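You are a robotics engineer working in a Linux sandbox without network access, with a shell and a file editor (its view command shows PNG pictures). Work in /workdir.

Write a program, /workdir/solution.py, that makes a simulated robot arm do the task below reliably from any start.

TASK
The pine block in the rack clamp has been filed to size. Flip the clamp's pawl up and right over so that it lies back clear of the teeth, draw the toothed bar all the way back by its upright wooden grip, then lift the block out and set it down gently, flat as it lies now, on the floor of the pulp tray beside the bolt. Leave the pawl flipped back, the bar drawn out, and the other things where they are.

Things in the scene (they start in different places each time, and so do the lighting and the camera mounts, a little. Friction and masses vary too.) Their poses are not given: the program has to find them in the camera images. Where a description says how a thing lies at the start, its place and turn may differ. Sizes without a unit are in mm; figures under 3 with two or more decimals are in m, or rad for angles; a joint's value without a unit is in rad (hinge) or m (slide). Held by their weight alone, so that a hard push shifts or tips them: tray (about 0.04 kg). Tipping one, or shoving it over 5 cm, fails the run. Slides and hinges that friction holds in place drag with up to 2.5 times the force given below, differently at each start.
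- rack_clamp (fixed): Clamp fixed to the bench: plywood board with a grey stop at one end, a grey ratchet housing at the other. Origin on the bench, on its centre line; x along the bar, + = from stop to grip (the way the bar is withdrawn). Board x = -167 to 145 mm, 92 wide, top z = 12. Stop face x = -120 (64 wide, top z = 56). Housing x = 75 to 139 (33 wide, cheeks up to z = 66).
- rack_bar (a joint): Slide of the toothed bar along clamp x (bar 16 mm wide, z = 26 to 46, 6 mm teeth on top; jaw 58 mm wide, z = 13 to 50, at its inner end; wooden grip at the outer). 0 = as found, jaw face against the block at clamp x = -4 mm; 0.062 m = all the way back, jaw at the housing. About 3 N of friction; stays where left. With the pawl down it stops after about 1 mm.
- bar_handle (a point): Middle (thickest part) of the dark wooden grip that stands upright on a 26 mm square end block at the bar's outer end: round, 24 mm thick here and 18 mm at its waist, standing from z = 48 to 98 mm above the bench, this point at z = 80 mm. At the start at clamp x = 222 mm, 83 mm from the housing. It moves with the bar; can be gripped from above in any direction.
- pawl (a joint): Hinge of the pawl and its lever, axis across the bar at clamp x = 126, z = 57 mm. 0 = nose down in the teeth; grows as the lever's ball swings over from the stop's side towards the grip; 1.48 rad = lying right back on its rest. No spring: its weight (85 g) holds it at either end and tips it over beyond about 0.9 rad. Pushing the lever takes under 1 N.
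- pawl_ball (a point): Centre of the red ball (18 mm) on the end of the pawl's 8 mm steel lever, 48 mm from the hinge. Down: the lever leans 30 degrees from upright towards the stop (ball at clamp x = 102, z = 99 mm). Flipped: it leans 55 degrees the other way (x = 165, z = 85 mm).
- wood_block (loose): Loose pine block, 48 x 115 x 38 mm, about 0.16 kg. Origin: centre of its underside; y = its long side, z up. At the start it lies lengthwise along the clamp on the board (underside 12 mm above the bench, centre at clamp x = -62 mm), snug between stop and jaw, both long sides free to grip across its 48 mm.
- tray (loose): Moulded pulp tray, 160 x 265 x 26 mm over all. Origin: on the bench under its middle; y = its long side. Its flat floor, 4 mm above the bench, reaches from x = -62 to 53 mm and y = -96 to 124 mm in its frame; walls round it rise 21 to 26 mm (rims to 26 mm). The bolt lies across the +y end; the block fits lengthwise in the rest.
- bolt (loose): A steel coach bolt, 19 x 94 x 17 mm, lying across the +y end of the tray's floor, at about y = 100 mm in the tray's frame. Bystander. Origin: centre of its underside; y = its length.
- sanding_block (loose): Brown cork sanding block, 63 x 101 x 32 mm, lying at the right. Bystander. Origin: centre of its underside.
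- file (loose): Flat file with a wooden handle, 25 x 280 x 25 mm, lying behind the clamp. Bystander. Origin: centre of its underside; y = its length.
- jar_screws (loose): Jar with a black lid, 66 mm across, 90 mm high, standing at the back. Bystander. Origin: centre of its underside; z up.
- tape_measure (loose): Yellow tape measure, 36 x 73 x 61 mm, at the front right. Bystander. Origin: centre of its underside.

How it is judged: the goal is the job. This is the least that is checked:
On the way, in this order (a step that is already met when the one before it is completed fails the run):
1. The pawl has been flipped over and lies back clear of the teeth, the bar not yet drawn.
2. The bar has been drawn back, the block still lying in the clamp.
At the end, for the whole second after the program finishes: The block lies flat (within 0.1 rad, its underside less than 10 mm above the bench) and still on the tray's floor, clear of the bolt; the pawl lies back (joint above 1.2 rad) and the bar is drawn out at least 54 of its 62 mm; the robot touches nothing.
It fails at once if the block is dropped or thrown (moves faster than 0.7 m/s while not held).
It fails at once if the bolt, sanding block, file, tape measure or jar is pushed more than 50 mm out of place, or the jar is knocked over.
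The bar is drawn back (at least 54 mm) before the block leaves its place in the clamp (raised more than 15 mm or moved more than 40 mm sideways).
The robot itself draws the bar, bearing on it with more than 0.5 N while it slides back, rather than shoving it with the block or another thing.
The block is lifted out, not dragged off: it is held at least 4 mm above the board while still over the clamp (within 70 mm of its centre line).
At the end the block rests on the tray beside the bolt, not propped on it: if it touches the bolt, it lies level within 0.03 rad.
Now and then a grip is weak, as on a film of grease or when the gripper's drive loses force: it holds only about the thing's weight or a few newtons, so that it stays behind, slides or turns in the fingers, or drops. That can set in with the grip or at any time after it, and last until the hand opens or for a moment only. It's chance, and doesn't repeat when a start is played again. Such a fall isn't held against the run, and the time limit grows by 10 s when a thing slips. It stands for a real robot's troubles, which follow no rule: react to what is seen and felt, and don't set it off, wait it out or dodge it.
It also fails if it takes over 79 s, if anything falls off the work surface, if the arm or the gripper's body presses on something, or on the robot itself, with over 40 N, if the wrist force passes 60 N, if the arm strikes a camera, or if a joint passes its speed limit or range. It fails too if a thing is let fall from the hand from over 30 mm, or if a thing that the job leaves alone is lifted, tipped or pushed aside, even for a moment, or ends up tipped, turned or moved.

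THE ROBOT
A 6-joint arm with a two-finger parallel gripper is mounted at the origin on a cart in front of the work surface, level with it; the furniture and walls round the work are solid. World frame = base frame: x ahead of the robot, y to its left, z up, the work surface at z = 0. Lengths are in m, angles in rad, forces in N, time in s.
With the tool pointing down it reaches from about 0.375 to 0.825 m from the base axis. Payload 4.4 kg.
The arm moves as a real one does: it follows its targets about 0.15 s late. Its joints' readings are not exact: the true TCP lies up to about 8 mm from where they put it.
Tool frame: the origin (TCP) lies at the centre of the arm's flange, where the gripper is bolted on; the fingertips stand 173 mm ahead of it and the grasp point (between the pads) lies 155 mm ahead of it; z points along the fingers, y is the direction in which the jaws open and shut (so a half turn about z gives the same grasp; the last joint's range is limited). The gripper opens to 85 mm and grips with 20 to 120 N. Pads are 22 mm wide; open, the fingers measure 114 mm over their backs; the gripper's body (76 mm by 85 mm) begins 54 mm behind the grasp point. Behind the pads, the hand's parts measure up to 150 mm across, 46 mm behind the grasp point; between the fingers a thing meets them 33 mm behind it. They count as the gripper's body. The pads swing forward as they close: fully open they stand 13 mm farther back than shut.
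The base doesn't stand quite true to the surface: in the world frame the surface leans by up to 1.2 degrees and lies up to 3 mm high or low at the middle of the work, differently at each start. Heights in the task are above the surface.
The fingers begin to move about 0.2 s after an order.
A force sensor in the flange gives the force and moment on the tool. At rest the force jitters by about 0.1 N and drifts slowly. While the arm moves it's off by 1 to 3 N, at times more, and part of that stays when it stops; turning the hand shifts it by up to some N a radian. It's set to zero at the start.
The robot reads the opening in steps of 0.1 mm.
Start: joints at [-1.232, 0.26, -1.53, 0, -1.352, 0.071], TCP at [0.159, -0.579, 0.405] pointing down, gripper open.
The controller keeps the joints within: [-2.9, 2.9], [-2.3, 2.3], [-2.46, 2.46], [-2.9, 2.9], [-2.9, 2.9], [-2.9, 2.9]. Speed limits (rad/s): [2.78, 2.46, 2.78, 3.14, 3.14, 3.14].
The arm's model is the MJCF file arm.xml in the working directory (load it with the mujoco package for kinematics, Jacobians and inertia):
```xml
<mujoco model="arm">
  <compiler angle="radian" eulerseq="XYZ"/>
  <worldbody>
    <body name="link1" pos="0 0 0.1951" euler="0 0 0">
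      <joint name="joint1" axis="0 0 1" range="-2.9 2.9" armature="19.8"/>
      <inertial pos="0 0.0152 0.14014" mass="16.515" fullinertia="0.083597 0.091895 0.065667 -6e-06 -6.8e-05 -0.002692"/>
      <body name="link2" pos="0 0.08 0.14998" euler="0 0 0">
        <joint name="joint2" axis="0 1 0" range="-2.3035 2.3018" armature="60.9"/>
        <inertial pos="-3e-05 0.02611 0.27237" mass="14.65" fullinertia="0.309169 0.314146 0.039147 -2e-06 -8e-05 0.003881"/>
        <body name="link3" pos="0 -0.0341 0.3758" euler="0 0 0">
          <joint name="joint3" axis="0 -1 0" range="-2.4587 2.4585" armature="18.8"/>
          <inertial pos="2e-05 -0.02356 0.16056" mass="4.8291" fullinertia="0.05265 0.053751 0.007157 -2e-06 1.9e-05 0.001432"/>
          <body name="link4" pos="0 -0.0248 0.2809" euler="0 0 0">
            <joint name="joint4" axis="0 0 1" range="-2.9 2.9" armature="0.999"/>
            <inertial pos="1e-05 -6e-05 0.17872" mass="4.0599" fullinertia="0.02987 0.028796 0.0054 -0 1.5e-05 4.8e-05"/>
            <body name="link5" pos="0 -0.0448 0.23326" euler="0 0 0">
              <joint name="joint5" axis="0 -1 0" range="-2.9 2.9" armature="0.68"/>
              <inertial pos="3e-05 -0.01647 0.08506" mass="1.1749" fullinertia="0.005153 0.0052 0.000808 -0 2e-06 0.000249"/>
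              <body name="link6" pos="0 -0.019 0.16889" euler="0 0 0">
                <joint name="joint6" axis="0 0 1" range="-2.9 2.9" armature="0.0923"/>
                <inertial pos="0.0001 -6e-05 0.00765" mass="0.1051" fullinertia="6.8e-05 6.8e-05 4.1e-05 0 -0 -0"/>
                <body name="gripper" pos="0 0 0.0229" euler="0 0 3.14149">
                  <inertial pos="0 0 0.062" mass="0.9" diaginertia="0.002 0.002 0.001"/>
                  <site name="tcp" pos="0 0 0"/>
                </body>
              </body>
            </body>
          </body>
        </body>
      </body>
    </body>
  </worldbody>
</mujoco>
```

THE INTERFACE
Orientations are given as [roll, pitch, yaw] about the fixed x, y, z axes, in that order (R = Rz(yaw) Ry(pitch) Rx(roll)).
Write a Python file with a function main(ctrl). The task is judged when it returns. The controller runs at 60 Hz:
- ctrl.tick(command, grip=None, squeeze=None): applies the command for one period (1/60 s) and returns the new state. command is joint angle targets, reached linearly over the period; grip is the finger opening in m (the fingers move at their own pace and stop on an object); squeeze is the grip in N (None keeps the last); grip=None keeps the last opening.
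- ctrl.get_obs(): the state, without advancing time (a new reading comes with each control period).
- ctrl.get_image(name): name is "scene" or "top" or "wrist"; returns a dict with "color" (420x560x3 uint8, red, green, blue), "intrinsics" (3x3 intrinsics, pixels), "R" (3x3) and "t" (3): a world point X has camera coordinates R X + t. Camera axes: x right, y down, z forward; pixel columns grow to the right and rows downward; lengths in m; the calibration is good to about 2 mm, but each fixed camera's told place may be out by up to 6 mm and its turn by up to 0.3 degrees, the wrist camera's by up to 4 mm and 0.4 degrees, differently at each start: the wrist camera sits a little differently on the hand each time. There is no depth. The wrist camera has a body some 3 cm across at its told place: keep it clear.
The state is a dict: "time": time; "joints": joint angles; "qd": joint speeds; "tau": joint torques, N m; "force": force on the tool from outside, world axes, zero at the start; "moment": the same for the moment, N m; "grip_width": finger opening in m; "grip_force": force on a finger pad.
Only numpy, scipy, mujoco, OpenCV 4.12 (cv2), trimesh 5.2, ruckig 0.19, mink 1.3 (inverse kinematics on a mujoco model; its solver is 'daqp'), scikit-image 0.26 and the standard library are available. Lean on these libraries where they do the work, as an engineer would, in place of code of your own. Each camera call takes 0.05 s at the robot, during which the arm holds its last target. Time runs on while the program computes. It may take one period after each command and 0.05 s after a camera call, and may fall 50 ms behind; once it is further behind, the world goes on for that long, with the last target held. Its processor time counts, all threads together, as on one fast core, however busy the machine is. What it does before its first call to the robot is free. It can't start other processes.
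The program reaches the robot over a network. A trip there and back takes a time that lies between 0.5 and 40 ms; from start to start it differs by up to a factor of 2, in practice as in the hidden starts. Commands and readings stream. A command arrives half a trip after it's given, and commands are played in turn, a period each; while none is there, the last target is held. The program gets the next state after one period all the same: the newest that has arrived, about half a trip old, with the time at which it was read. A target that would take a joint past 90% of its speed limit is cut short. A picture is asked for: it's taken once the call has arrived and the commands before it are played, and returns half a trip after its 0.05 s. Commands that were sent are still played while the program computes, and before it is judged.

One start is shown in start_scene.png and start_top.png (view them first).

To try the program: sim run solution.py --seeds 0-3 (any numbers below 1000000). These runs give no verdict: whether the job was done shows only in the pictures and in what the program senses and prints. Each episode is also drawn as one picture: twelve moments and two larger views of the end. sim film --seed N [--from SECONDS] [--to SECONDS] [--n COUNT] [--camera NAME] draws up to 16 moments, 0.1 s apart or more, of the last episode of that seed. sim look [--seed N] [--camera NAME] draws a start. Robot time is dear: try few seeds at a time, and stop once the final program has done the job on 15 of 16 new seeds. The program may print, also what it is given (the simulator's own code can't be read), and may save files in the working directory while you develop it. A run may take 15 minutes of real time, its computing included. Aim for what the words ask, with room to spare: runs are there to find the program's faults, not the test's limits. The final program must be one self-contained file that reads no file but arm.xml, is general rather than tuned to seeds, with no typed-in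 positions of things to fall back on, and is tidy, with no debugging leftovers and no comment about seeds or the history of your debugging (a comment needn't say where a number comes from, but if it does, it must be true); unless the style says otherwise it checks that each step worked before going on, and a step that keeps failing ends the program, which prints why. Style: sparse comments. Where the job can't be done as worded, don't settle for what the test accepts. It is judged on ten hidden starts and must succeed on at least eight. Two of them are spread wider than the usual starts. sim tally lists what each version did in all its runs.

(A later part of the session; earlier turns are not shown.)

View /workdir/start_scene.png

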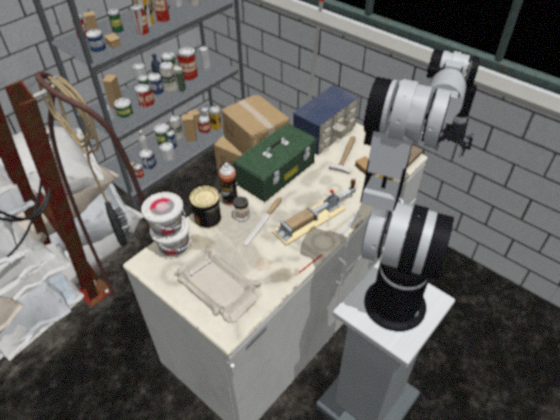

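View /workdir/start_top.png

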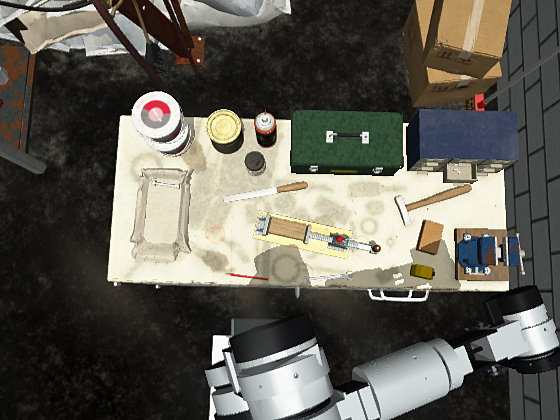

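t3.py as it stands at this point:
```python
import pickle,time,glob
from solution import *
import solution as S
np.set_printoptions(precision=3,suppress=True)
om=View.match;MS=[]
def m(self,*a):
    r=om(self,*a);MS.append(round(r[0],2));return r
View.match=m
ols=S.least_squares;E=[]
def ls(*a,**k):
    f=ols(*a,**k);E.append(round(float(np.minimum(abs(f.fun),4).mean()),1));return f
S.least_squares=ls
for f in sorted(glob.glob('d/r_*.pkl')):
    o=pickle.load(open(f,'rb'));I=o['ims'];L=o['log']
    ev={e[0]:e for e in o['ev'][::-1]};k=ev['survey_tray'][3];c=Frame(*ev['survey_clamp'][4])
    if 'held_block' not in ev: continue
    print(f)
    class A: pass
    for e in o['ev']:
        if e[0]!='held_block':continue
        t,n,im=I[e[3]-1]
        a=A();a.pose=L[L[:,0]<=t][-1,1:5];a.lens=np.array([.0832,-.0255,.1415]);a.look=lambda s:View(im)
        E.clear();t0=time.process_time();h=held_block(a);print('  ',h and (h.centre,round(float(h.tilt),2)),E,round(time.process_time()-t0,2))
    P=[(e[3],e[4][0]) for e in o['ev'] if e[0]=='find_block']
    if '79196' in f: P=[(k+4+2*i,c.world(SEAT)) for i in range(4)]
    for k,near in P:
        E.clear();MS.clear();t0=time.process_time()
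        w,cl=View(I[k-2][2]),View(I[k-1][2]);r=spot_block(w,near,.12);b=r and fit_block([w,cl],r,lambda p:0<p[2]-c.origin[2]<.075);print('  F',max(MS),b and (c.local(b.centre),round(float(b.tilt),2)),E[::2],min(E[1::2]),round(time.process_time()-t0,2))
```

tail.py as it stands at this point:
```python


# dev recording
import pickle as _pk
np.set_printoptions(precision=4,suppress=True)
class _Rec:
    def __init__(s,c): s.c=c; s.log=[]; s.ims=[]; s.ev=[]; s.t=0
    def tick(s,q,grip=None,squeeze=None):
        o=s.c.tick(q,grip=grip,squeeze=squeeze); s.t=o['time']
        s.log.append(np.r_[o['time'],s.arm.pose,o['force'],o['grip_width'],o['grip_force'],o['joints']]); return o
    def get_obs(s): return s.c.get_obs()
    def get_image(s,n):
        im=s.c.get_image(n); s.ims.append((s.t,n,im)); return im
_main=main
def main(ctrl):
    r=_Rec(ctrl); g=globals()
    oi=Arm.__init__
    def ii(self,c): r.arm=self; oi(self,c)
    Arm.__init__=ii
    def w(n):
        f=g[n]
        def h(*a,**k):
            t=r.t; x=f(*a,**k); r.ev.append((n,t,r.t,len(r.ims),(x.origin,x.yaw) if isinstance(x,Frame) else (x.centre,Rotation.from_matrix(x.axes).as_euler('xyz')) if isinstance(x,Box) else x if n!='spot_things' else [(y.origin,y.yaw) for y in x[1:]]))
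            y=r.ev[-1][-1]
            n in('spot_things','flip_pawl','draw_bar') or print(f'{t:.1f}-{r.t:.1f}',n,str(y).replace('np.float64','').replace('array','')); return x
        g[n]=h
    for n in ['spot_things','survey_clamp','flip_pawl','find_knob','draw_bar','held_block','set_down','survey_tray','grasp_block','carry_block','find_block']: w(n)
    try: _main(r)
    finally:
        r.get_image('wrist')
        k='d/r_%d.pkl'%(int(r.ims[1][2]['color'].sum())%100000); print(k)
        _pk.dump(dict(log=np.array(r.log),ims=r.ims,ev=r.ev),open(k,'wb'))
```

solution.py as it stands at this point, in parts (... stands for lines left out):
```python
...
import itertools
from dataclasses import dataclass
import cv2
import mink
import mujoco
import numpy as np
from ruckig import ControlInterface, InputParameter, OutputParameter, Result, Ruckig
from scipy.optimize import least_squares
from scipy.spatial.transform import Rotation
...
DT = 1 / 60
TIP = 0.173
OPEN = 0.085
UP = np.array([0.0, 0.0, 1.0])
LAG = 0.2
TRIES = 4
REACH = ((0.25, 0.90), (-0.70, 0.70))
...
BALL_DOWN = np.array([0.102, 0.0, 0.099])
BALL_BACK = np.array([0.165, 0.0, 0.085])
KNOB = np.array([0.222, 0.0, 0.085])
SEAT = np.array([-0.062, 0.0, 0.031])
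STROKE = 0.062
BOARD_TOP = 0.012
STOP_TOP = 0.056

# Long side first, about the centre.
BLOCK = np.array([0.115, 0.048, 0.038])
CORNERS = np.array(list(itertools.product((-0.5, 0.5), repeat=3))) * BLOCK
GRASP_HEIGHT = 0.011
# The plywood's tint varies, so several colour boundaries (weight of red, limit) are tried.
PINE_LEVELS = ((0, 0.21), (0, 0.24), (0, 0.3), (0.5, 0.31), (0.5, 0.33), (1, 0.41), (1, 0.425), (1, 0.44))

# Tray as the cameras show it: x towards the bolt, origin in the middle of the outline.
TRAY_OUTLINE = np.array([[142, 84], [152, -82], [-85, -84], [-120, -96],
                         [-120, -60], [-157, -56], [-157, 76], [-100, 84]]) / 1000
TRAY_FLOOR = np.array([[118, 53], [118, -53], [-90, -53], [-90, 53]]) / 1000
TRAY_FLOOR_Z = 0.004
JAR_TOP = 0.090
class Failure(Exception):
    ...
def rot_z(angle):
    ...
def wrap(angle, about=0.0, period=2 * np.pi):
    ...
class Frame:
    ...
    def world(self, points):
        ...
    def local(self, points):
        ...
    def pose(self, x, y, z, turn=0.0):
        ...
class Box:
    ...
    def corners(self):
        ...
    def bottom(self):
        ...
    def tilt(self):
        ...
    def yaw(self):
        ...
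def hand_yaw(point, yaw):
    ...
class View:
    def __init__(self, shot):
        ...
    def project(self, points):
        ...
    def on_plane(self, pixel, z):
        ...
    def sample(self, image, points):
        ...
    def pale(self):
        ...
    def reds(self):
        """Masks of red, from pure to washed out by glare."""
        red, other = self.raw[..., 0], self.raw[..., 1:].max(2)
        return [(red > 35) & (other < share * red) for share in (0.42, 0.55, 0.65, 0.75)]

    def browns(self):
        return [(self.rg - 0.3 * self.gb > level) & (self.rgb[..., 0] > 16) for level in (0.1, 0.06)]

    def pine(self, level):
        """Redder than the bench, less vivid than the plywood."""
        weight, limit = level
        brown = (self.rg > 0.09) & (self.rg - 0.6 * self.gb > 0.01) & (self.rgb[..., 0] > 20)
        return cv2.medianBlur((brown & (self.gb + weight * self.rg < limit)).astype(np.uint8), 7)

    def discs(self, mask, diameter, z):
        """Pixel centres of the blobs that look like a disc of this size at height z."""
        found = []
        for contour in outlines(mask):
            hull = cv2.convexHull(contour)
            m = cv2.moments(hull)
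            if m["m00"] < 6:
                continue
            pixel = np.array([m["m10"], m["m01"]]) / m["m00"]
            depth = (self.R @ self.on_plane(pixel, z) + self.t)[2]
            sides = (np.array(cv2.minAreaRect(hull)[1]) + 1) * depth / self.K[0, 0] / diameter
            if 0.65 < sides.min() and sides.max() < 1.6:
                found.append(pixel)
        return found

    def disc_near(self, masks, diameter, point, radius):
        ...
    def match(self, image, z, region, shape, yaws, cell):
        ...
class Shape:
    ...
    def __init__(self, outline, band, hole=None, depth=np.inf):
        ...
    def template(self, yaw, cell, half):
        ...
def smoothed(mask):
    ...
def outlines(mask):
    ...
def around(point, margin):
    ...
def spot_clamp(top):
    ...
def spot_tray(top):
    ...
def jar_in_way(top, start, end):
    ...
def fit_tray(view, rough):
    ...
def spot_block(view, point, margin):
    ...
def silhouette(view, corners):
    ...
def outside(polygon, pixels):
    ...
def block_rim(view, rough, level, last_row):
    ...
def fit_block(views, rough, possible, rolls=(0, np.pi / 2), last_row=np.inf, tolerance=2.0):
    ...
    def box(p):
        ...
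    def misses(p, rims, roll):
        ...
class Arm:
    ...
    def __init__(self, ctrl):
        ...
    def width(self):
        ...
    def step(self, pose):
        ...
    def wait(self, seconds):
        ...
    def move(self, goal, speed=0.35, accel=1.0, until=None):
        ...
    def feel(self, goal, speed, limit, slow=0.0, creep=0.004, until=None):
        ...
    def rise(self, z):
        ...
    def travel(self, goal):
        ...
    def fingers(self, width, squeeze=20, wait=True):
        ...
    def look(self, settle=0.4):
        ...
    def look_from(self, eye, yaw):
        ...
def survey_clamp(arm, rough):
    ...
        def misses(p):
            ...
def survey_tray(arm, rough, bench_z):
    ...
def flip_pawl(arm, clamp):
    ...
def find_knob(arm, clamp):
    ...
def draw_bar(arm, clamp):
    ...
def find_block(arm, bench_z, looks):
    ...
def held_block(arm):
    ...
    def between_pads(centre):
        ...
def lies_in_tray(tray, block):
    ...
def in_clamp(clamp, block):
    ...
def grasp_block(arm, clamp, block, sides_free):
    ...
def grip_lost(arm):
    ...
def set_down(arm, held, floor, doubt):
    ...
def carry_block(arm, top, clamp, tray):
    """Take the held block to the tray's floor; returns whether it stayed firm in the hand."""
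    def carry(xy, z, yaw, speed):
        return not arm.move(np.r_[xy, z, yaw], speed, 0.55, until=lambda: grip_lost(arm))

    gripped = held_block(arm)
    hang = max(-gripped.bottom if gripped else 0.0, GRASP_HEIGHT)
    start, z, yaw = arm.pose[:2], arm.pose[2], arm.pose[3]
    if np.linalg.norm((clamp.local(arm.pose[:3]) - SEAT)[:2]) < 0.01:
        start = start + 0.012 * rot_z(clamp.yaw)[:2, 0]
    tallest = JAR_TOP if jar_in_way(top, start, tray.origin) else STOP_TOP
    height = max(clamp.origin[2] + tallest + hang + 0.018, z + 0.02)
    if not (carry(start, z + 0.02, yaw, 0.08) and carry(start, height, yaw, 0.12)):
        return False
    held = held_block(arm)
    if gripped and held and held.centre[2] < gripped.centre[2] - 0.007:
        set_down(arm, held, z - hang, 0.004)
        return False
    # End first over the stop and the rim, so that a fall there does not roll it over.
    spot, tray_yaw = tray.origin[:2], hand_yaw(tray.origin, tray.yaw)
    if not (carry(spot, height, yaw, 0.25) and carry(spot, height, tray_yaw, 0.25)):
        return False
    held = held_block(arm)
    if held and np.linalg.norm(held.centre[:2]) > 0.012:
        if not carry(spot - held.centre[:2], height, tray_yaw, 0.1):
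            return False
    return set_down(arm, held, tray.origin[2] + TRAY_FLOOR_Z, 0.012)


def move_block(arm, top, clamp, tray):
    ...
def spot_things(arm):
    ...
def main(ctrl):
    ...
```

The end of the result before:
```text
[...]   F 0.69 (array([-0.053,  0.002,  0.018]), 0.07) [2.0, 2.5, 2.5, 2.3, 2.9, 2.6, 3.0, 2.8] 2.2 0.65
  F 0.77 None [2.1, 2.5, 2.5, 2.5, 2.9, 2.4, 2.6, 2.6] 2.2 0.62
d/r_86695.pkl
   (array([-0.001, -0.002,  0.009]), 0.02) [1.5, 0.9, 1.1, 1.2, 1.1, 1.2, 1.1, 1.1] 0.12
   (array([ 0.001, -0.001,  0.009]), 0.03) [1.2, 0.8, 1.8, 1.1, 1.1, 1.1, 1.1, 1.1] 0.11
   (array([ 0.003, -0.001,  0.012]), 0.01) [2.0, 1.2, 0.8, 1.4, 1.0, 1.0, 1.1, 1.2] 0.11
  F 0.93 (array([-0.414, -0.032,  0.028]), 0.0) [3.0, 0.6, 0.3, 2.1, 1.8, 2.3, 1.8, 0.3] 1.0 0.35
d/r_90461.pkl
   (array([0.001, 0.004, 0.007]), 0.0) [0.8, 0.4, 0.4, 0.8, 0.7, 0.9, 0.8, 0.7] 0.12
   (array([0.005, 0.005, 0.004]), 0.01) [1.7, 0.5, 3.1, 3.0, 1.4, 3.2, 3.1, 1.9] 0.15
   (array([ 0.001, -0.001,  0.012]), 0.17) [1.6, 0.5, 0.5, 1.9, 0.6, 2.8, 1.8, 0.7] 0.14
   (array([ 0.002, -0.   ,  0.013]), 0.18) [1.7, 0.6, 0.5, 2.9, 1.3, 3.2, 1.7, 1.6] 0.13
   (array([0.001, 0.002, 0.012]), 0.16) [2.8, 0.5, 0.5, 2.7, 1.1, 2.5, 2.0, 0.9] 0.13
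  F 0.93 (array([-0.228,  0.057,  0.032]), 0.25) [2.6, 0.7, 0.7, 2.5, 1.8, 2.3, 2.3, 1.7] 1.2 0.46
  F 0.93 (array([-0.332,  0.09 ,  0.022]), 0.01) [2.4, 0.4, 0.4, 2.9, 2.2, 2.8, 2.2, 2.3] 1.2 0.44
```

```bash
cd /workdir; python - <<'E'
s=open('solution.py').read()
def rep(a,b):
    global s
    assert a in s,a
    s=s.replace(a,b)
def cut(a,b,new):
    global s
    i=s.index(a);j=s.index(b,i);s=s[:i]+new+s[j:]
cut("# The plywood's tint","\n# Tray as",'''# The plywood's tint varies, so several colour boundaries between it and the pine are tried.
PINE_LEVELS = (0.21, 0.225, 0.245, 0.3)
''')
cut("    def pine(self","    def discs(",'''    def pine(self, level):
        """Redder than the bench, less yellow than the plywood."""
        brown = (self.rg > 0.09) & (self.rg - 0.6 * self.gb > 0.01) & (self.rgb[..., 0] > 20)
        return cv2.medianBlur((brown & (self.gb < level)).astype(np.uint8), 7)

''')
rep("gripped.centre[2] - 0.007","gripped.centre[2] - 0.010")
open('solution.py','w').write(s)
E
python t3.py | cut -c1-75
sed -i "s/isinstance(x,Box) else x if/isinstance(x,Box) else x if/" tail.py
(cat solution.py tail.py fault.py; echo "DIST,DUR=0,1.1") > fa.py; sim run fa.py --seeds 1002
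```

```text
d/r_13953.pkl
   (array([-0.   ,  0.002,  0.002]), 0.0) [0.6, 0.5, 0.3, 0.3] 0.07
   (array([ 0.002,  0.011, -0.014]), 0.0) [0.7, 0.3, 0.2, 0.2] 0.07
   (array([ 0.001,  0.003, -0.014]), 0.0) [0.8, 0.5, 0.4, 0.5] 0.07
   (array([0.   , 0.   , 0.001]), 0.01) [0.5, 0.3, 0.3, 0.3] 0.07
   (array([ 0.001, -0.   ,  0.002]), 0.0) [0.5, 0.4, 0.3, 0.2] 0.06
   (array([0.   , 0.001, 0.003]), 0.02) [0.4, 0.4, 0.4, 0.4] 0.06
  F 0.94 (array([-0.061,  0.   ,  0.026]), 0.03) [1.0, 0.7, 0.5, 0.4] 1.3 0
  F 0.89 (array([-0.451, -0.008,  0.009]), 0.03) [0.3, 0.3, 0.3, 0.3] 1.6 0
d/r_17394.pkl
   (array([0.002, 0.003, 0.004]), 0.01) [0.7, 0.3, 0.3, 0.3] 0.05
   (array([0.002, 0.003, 0.005]), 0.01) [0.9, 0.4, 0.2, 0.2] 0.06
   (array([-0.003,  0.002,  0.006]), 0.02) [0.8, 0.5, 0.3, 0.2] 0.05
  F 0.93 (array([-0.442, -0.229,  0.021]), 0.03) [2.1, 0.3, 0.3, 0.3] 1.5 0
d/r_28108.pkl
   (array([0.002, 0.005, 0.006]), 0.01) [1.0, 0.9, 0.4, 0.4] 0.06
   (array([0.004, 0.005, 0.006]), 0.01) [0.8, 0.5, 0.4, 0.4] 0.06
   (array([-0.003,  0.004,  0.007]), 0.01) [0.6, 0.4, 0.5, 0.5] 0.06
  F 0.93 (array([-0.371,  0.096,  0.017]), 0.01) [0.3, 0.3, 0.3, 0.3] 1.5 0
d/r_37525.pkl
   (array([0.001, 0.003, 0.002]), 0.0) [0.8, 0.4, 0.4, 0.4] 0.06
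   (array([0.001, 0.003, 0.003]), 0.0) [0.7, 0.6, 0.4, 0.4] 0.07
   (array([-0.002,  0.002,  0.004]), 0.0) [0.8, 0.3, 0.2, 0.2] 0.05
  F 0.89 (array([-0.347,  0.105,  0.014]), 0.04) [2.4, 0.4, 0.4, 0.4] 1.3 0
d/r_41212.pkl
   (array([ 0.001, -0.002,  0.011]), 0.04) [1.4, 1.1, 0.8, 2.7] 0.06
   (array([0.002, 0.001, 0.011]), 0.01) [0.7, 0.6, 0.5, 2.8] 0.06
   (array([0.002, 0.001, 0.01 ]), 0.02) [1.0, 0.8, 0.6, 2.2] 0.06
   (array([-0.001,  0.002,  0.013]), 0.03) [1.0, 0.8, 0.4, 0.5] 0.05
  F 0.86 (array([-0.064, -0.005,  0.029]), 0.1) [2.7, 1.5, 0.8, 2.7] 1.7 0.
  F 0.88 (array([-0.064, -0.005,  0.029]), 0.1) [2.5, 1.2, 0.7, 2.7] 1.3 0.
  F 0.94 (array([-0.327, -0.018,  0.026]), 0.02) [2.5, 0.7, 0.5, 0.5] 1.5 0
d/r_47949.pkl
   (array([-0.   ,  0.004,  0.006]), 0.02) [1.3, 1.0, 0.5, 1.3] 0.06
   (array([-0.   , -0.002,  0.007]), 0.02) [1.2, 1.1, 0.9, 2.2] 0.06
   (array([-0.004, -0.001,  0.01 ]), 0.02) [1.5, 0.7, 0.5, 0.4] 0.04
  F 0.91 (array([-0.36 ,  0.026,  0.019]), 0.04) [2.3, 2.0, 0.5, 0.5] 1.4 0
d/r_54878.pkl
   (array([0.003, 0.003, 0.001]), 0.07) [0.9, 1.3, 1.9, 1.8] 0.08
   (array([ 0.006,  0.004, -0.002]), 0.02) [0.8, 2.2, 2.5, 2.5] 0.07
   (array([ 0.065,  0.011, -0.006]), 0.15) [2.9, 0.5, 1.0, 1.0] 0.09
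   (array([-0.001,  0.002,  0.005]), 0.02) [1.0, 0.6, 0.4, 0.4] 0.06
   (array([-0.   ,  0.003,  0.002]), 0.0) [0.9, 0.7, 0.5, 0.5] 0.06
   (array([-0.001,  0.002,  0.003]), 0.01) [0.9, 0.6, 0.2, 0.2] 0.06
  F 0.91 (array([-0.367, -0.001,  0.017]), 0.02) [2.0, 0.4, 0.4, 0.4] 1.2 0
  F 0.91 (array([-0.359, -0.042,  0.017]), 0.03) [2.0, 0.4, 0.4, 0.4] 1.4 0
d/r_67227.pkl
   (array([0.002, 0.002, 0.   ]), 0.0) [1.3, 0.6, 0.5, 0.9] 0.06
   (array([ 0.003,  0.003, -0.   ]), 0.01) [1.7, 0.7, 0.5, 0.5] 0.06
   (array([-0.002,  0.002,  0.004]), 0.01) [1.4, 0.7, 0.3, 0.3] 0.07
  F 0.88 (array([-0.319, -0.116,  0.011]), 0.03) [2.1, 0.4, 0.4, 0.4] 1.4 0
d/r_79196.pkl
   (array([ 0.001,  0.002, -0.002]), 0.07) [0.9, 2.6, 0.3, 0.3] 0.09
   (array([ 0.001,  0.002, -0.001]), 0.08) [0.8, 3.1, 0.3, 0.3] 0.09
  F 0.73 (array([-0.052,  0.006,  0.027]), 0.3) [1.8, 2.6, 2.3, 2.3] 2.2 0.
  F 0.64 None [2.0, 3.0, 2.5, 2.5] 2.0 0.33
  F 0.69 (array([-0.053,  0.002,  0.018]), 0.07) [2.0, 3.0, 2.5, 2.5] 2.2 0
  F 0.65 None [2.1, 3.0, 2.5, 2.5] 2.2 0.33
d/r_86695.pkl
   (array([-0.001, -0.002,  0.009]), 0.01) [1.5, 0.9, 0.8, 1.1] 0.06
   (array([ 0.001, -0.002,  0.01 ]), 0.04) [1.2, 1.0, 0.8, 1.8] 0.06
   (array([ 0.003, -0.001,  0.012]), 0.01) [2.0, 1.2, 1.1, 0.8] 0.06
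  F 0.93 (array([-0.414, -0.032,  0.028]), 0.0) [3.0, 2.5, 0.3, 0.3] 1.0 0.
d/r_90461.pkl
   (array([0.001, 0.004, 0.007]), 0.0) [0.8, 0.5, 0.3, 0.4] 0.06
   (array([0.004, 0.005, 0.006]), 0.0) [1.7, 0.9, 0.4, 3.1] 0.07
   (array([ 0.001, -0.001,  0.012]), 0.17) [1.6, 0.7, 0.5, 0.5] 0.07
   (array([ 0.002, -0.   ,  0.013]), 0.18) [1.7, 0.8, 0.5, 0.5] 0.06
   (array([0.001, 0.002, 0.012]), 0.16) [2.8, 0.9, 0.5, 0.5] 0.06
  F 0.93 (array([-0.228,  0.057,  0.032]), 0.25) [2.6, 2.4, 0.7, 0.7] 1.2 0
  F 0.93 (array([-0.332,  0.09 ,  0.022]), 0.01) [2.4, 1.4, 0.4, 0.4] 1.2 0
seed 1002: ran (59.92 s, 0.32 s of it while the program computed)
  peaks (forces smoothed over 0.04 s; joint_speed as a share of its limit): {'wrist_N': 21.16, 'joint_speed': 0.5}
  printed:
    2.1-4.6 survey_clamp (([ 0.5541, -0.077 ,  0.0095]), (-1.6250149445234228))
    21.8-24.1 find_knob 0.28476523669631976
    24.1-26.8 survey_tray (([0.554 , 0.333 , 0.0095]), (-0.05235987755982974))
    26.8-31.1 grasp_block True
    31.1-31.1 held_block (([ 0.0014,  0.0022, -0.0019]), ([-0.0777,  0.0125, -1.6128]))
    inject 31.1333
    31.1-32.5 carry_block False
    33.7-36.4 find_block None
    the block was missed or slipped
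    36.4-43.6 grasp_block True
    43.6-43.6 held_block None
    44.9-44.9 held_block None
    49.2-49.2 held_block (([-0.0016,  0.0007,  0.0046]), ([ 0.0004,  0.0024, -0.0668]))
    49.2-54.1 set_down True
    43.6-54.1 carry_block True
    55.4-58.1 find_block (([0.5419, 0.3331, 0.0233]), ([-0.0004,  0.059 , -0.0539]))
    done
    d/r_79196.pkl
seed 1002 drawn, picture: /workdir/pics/film_30_1002.png
1 run
```

```bash
cd /workdir; sim run solution.py --seeds 2001-2008 | grep -v -e printed -e drawn
```

```text
seed 2001: ran (51.11 s, 0.17 s of it while the program computed)
  peaks (forces smoothed over 0.04 s; joint_speed as a share of its limit): {'wrist_N': 24.75, 'joint_speed': 0.5}
    done
seed 2002: ran (46.81 s, 0.08 s of it while the program computed)
  peaks (forces smoothed over 0.04 s; joint_speed as a share of its limit): {'wrist_N': 20.07, 'joint_speed': 0.51}
    done
seed 2003: ran (48.63 s, 0.16 s of it while the program computed)
  peaks (forces smoothed over 0.04 s; joint_speed as a share of its limit): {'wrist_N': 22.32, 'joint_speed': 0.5}
    done
seed 2004: ran (47.69 s, 0.13 s of it while the program computed)
  peaks (forces smoothed over 0.04 s; joint_speed as a share of its limit): {'wrist_N': 21.22, 'joint_speed': 0.51}
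    done
seed 2005: ran (45.68 s, 0.09 s of it while the program computed)
  peaks (forces smoothed over 0.04 s; joint_speed as a share of its limit): {'wrist_N': 21.5, 'joint_speed': 0.5}
    done
seed 2006: ran (48.54 s, 0.12 s of it while the program computed)
  peaks (forces smoothed over 0.04 s; joint_speed as a share of its limit): {'wrist_N': 23.22, 'joint_speed': 0.51}
    done
seed 2007: ran (46.55 s, 0.1 s of it while the program computed)
  peaks (forces smoothed over 0.04 s; joint_speed as a share of its limit): {'wrist_N': 21.89, 'joint_speed': 0.5}
    done
seed 2008: ran (48.08 s, 0.07 s of it while the program computed)
  peaks (forces smoothed over 0.04 s; joint_speed as a share of its limit): {'wrist_N': 22.28, 'joint_speed': 0.51}
    done
8 run
```

```bash
cd /workdir; sim run solution.py --seeds 2009-2016 | grep -v -e printed -e drawn; python -c "
import cv2,numpy as np,glob
T=[]
for s in range(2001,2017):
    I=cv2.imread(glob.glob(f'pics/film_*_{s}.png')[0]);T.append(np.hstack([cv2.resize(I[675:,:600],(280,210)),I[675+120:675+330,700:1090]]))
T+= [T[0]*0]*2
cv2.imwrite('m.png',np.vstack([np.hstack(T[i:i+3]) for i in range(0,18,3)]))"; sim tally solution.py
```

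View /workdir/m.png

```text
seed 2009: ran (46.87 s, 0.12 s of it while the program computed)
  peaks (forces smoothed over 0.04 s; joint_speed as a share of its limit): {'wrist_N': 20.95, 'joint_speed': 0.51}
    done
seed 2010: ran (47.88 s, 0.08 s of it while the program computed)
  peaks (forces smoothed over 0.04 s; joint_speed as a share of its limit): {'wrist_N': 22.0, 'joint_speed': 0.51}
    done
seed 2011: ran (47.22 s, 0.09 s of it while the program computed)
  peaks (forces smoothed over 0.04 s; joint_speed as a share of its limit): {'wrist_N': 22.1, 'joint_speed': 0.5}
    done
seed 2012: ran (49.83 s, 0.08 s of it while the program computed)
  peaks (forces smoothed over 0.04 s; joint_speed as a share of its limit): {'wrist_N': 22.05, 'joint_speed': 0.5}
    done
seed 2013: ran (47.37 s, 0.11 s of it while the program computed)
  peaks (forces smoothed over 0.04 s; joint_speed as a share of its limit): {'wrist_N': 20.81, 'joint_speed': 0.5}
    done
seed 2014: ran (45.9 s, 0.1 s of it while the program computed)
  peaks (forces smoothed over 0.04 s; joint_speed as a share of its limit): {'wrist_N': 21.67, 'joint_speed': 0.51}
    done
seed 2015: ran (50.37 s, 0.11 s of it while the program computed)
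  peaks (forces smoothed over 0.04 s; joint_speed as a share of its limit): {'wrist_N': 25.37, 'joint_speed': 0.5}
    done
seed 2016: ran (46.59 s, 0.08 s of it while the program computed)
  peaks (forces smoothed over 0.04 s; joint_speed as a share of its limit): {'wrist_N': 20.87, 'joint_speed': 0.52}
    done
8 run
versions 1-2: 4 runs
version 3, dev.py: 2 runs, on seeds 1-2; peak wrist force 60 N, highest fall 0 mm, largest shift of a thing to be left alone 0 mm
version 4, dev.py: 3 runs, on seeds 1,3-4; peak wrist force 51 N, highest fall 0 mm, largest shift of a thing to be left alone 0 mm
version 5, dev.py: 4 runs, on seeds 1,5-7; peak wrist force 24 N, highest fall 0 mm, largest shift of a thing to be left alone 0 mm
version 6, fa.py: 1 runs, on seeds 7; peak wrist force 60 N, highest fall 0 mm, largest shift of a thing to be left alone 0 mm
version 7, fb.py: 1 runs, on seeds 8; peak wrist force 22 N, highest fall 26 mm, largest shift of a thing to be left alone 1 mm
version 8, fa.py: 1 runs, on seeds 20; peak wrist force 24 N, highest fall 0 mm, largest shift of a thing to be left alone 0 mm
version 9, fb.py: 1 runs, on seeds 25; peak wrist force 21 N, highest fall 7 mm, largest shift of a thing to be left alone 1 mm
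version 10, dev.py: 3 runs, on seeds 52,59,79; peak wrist force 22 N, highest fall 0 mm, largest shift of a thing to be left alone 0 mm
version 11, solution.py: 8 runs, on seeds 1001-1008; peak wrist force 26 N, highest fall 4 mm, largest shift of a thing to be left alone 0 mm
version 12, dev.py: 1 runs, on seeds 1002; peak wrist force 21 N, highest fall 5 mm, largest shift of a thing to be left alone 0 mm
version 13, fa.py: 1 runs, on seeds 1002; peak wrist force 21 N, highest fall 1 mm, largest shift of a thing to be left alone 0 mm
version 14, solution.py as it stands: 16 runs, on seeds 2001-2016; peak wrist force 25 N, highest fall 0 mm, largest shift of a thing to be left alone 0 mm
```

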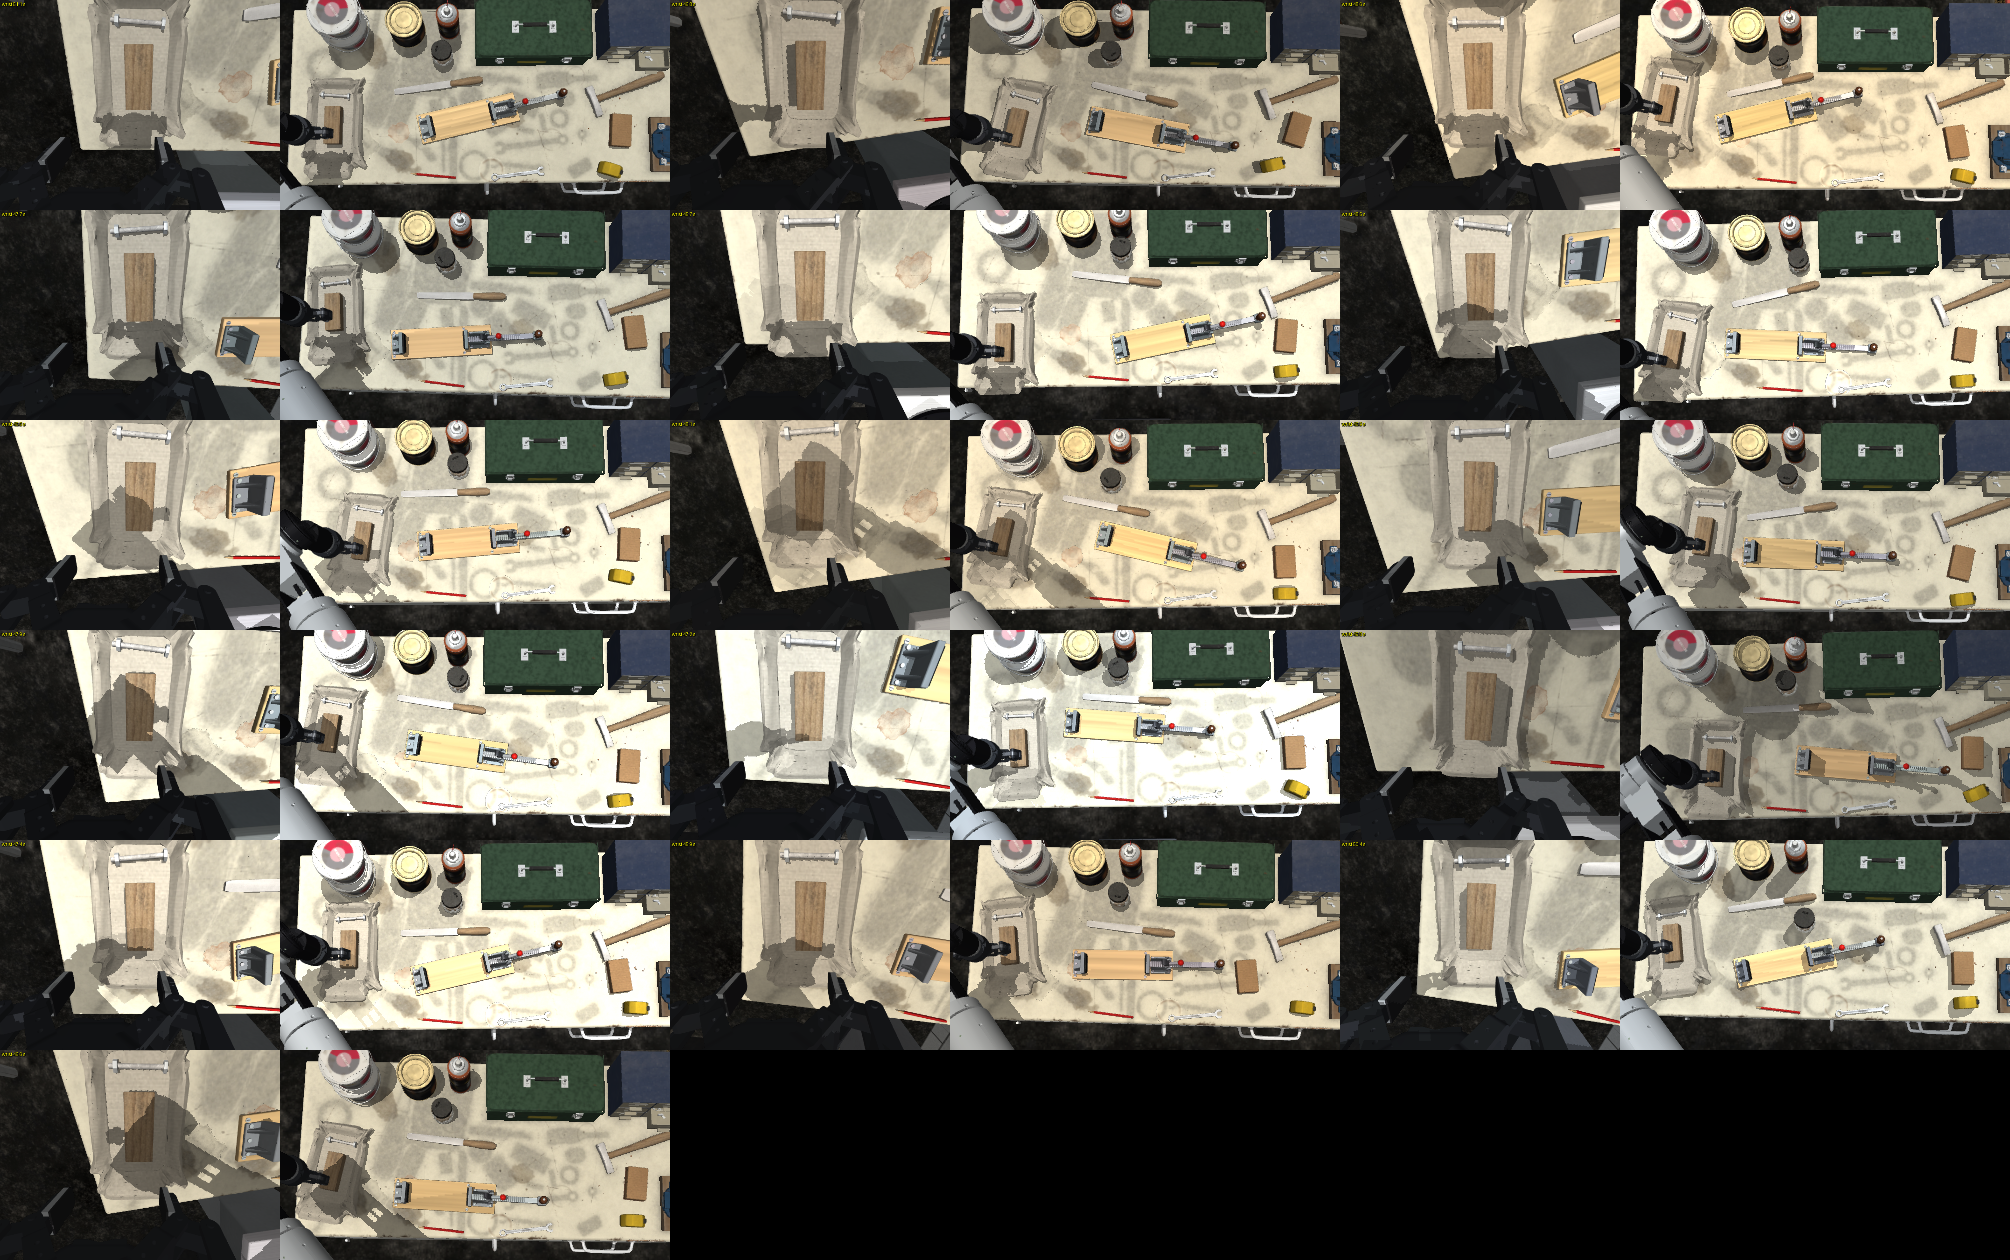

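```bash
cd /workdir; rm -rf d tops __pycache__ base.py p0.py p1.py dev.py fa.py fb.py fault.py tail.py t_off.py t2.py t3.py t4.py v.py iv.py pl.py pk.py m.png m2.png o.txt; ls; grep -n '#' solution.py; wc -l solution.py
```

```text
arm.xml
pics
solution.py
start_scene.png
start_top.png
23:# In the clamp's frame.
32:# Long side first, about the centre.
36:# The plywood's tint varies, so several colour boundaries between it and the pine are tried.
39:# Tray as the cameras show it: x towards the bolt, origin in the middle of the outline.
102:# ---------------------------------------------------------------- vision
110:        # Log colour ratios relative to the bench cancel shadows and the light's tint.
308:            # A dark or hidden side leaves the top face's edge as the rim.
327:# ---------------------------------------------------------------- motion
396:                # The arm is stiff: take back at once what it has not yet followed.
428:# ---------------------------------------------------------------- the job
561:        # Leave room for the pads, which swing forward as they close.
582:    # A touch felt higher than expected is confirmed at a creep before letting go.
608:    # End first over the stop and the rim, so that a fall there does not roll it over.
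627:        # Pine on plywood can be hard to see: in the clamp, feel for it where it was let go.
669 solution.py
```

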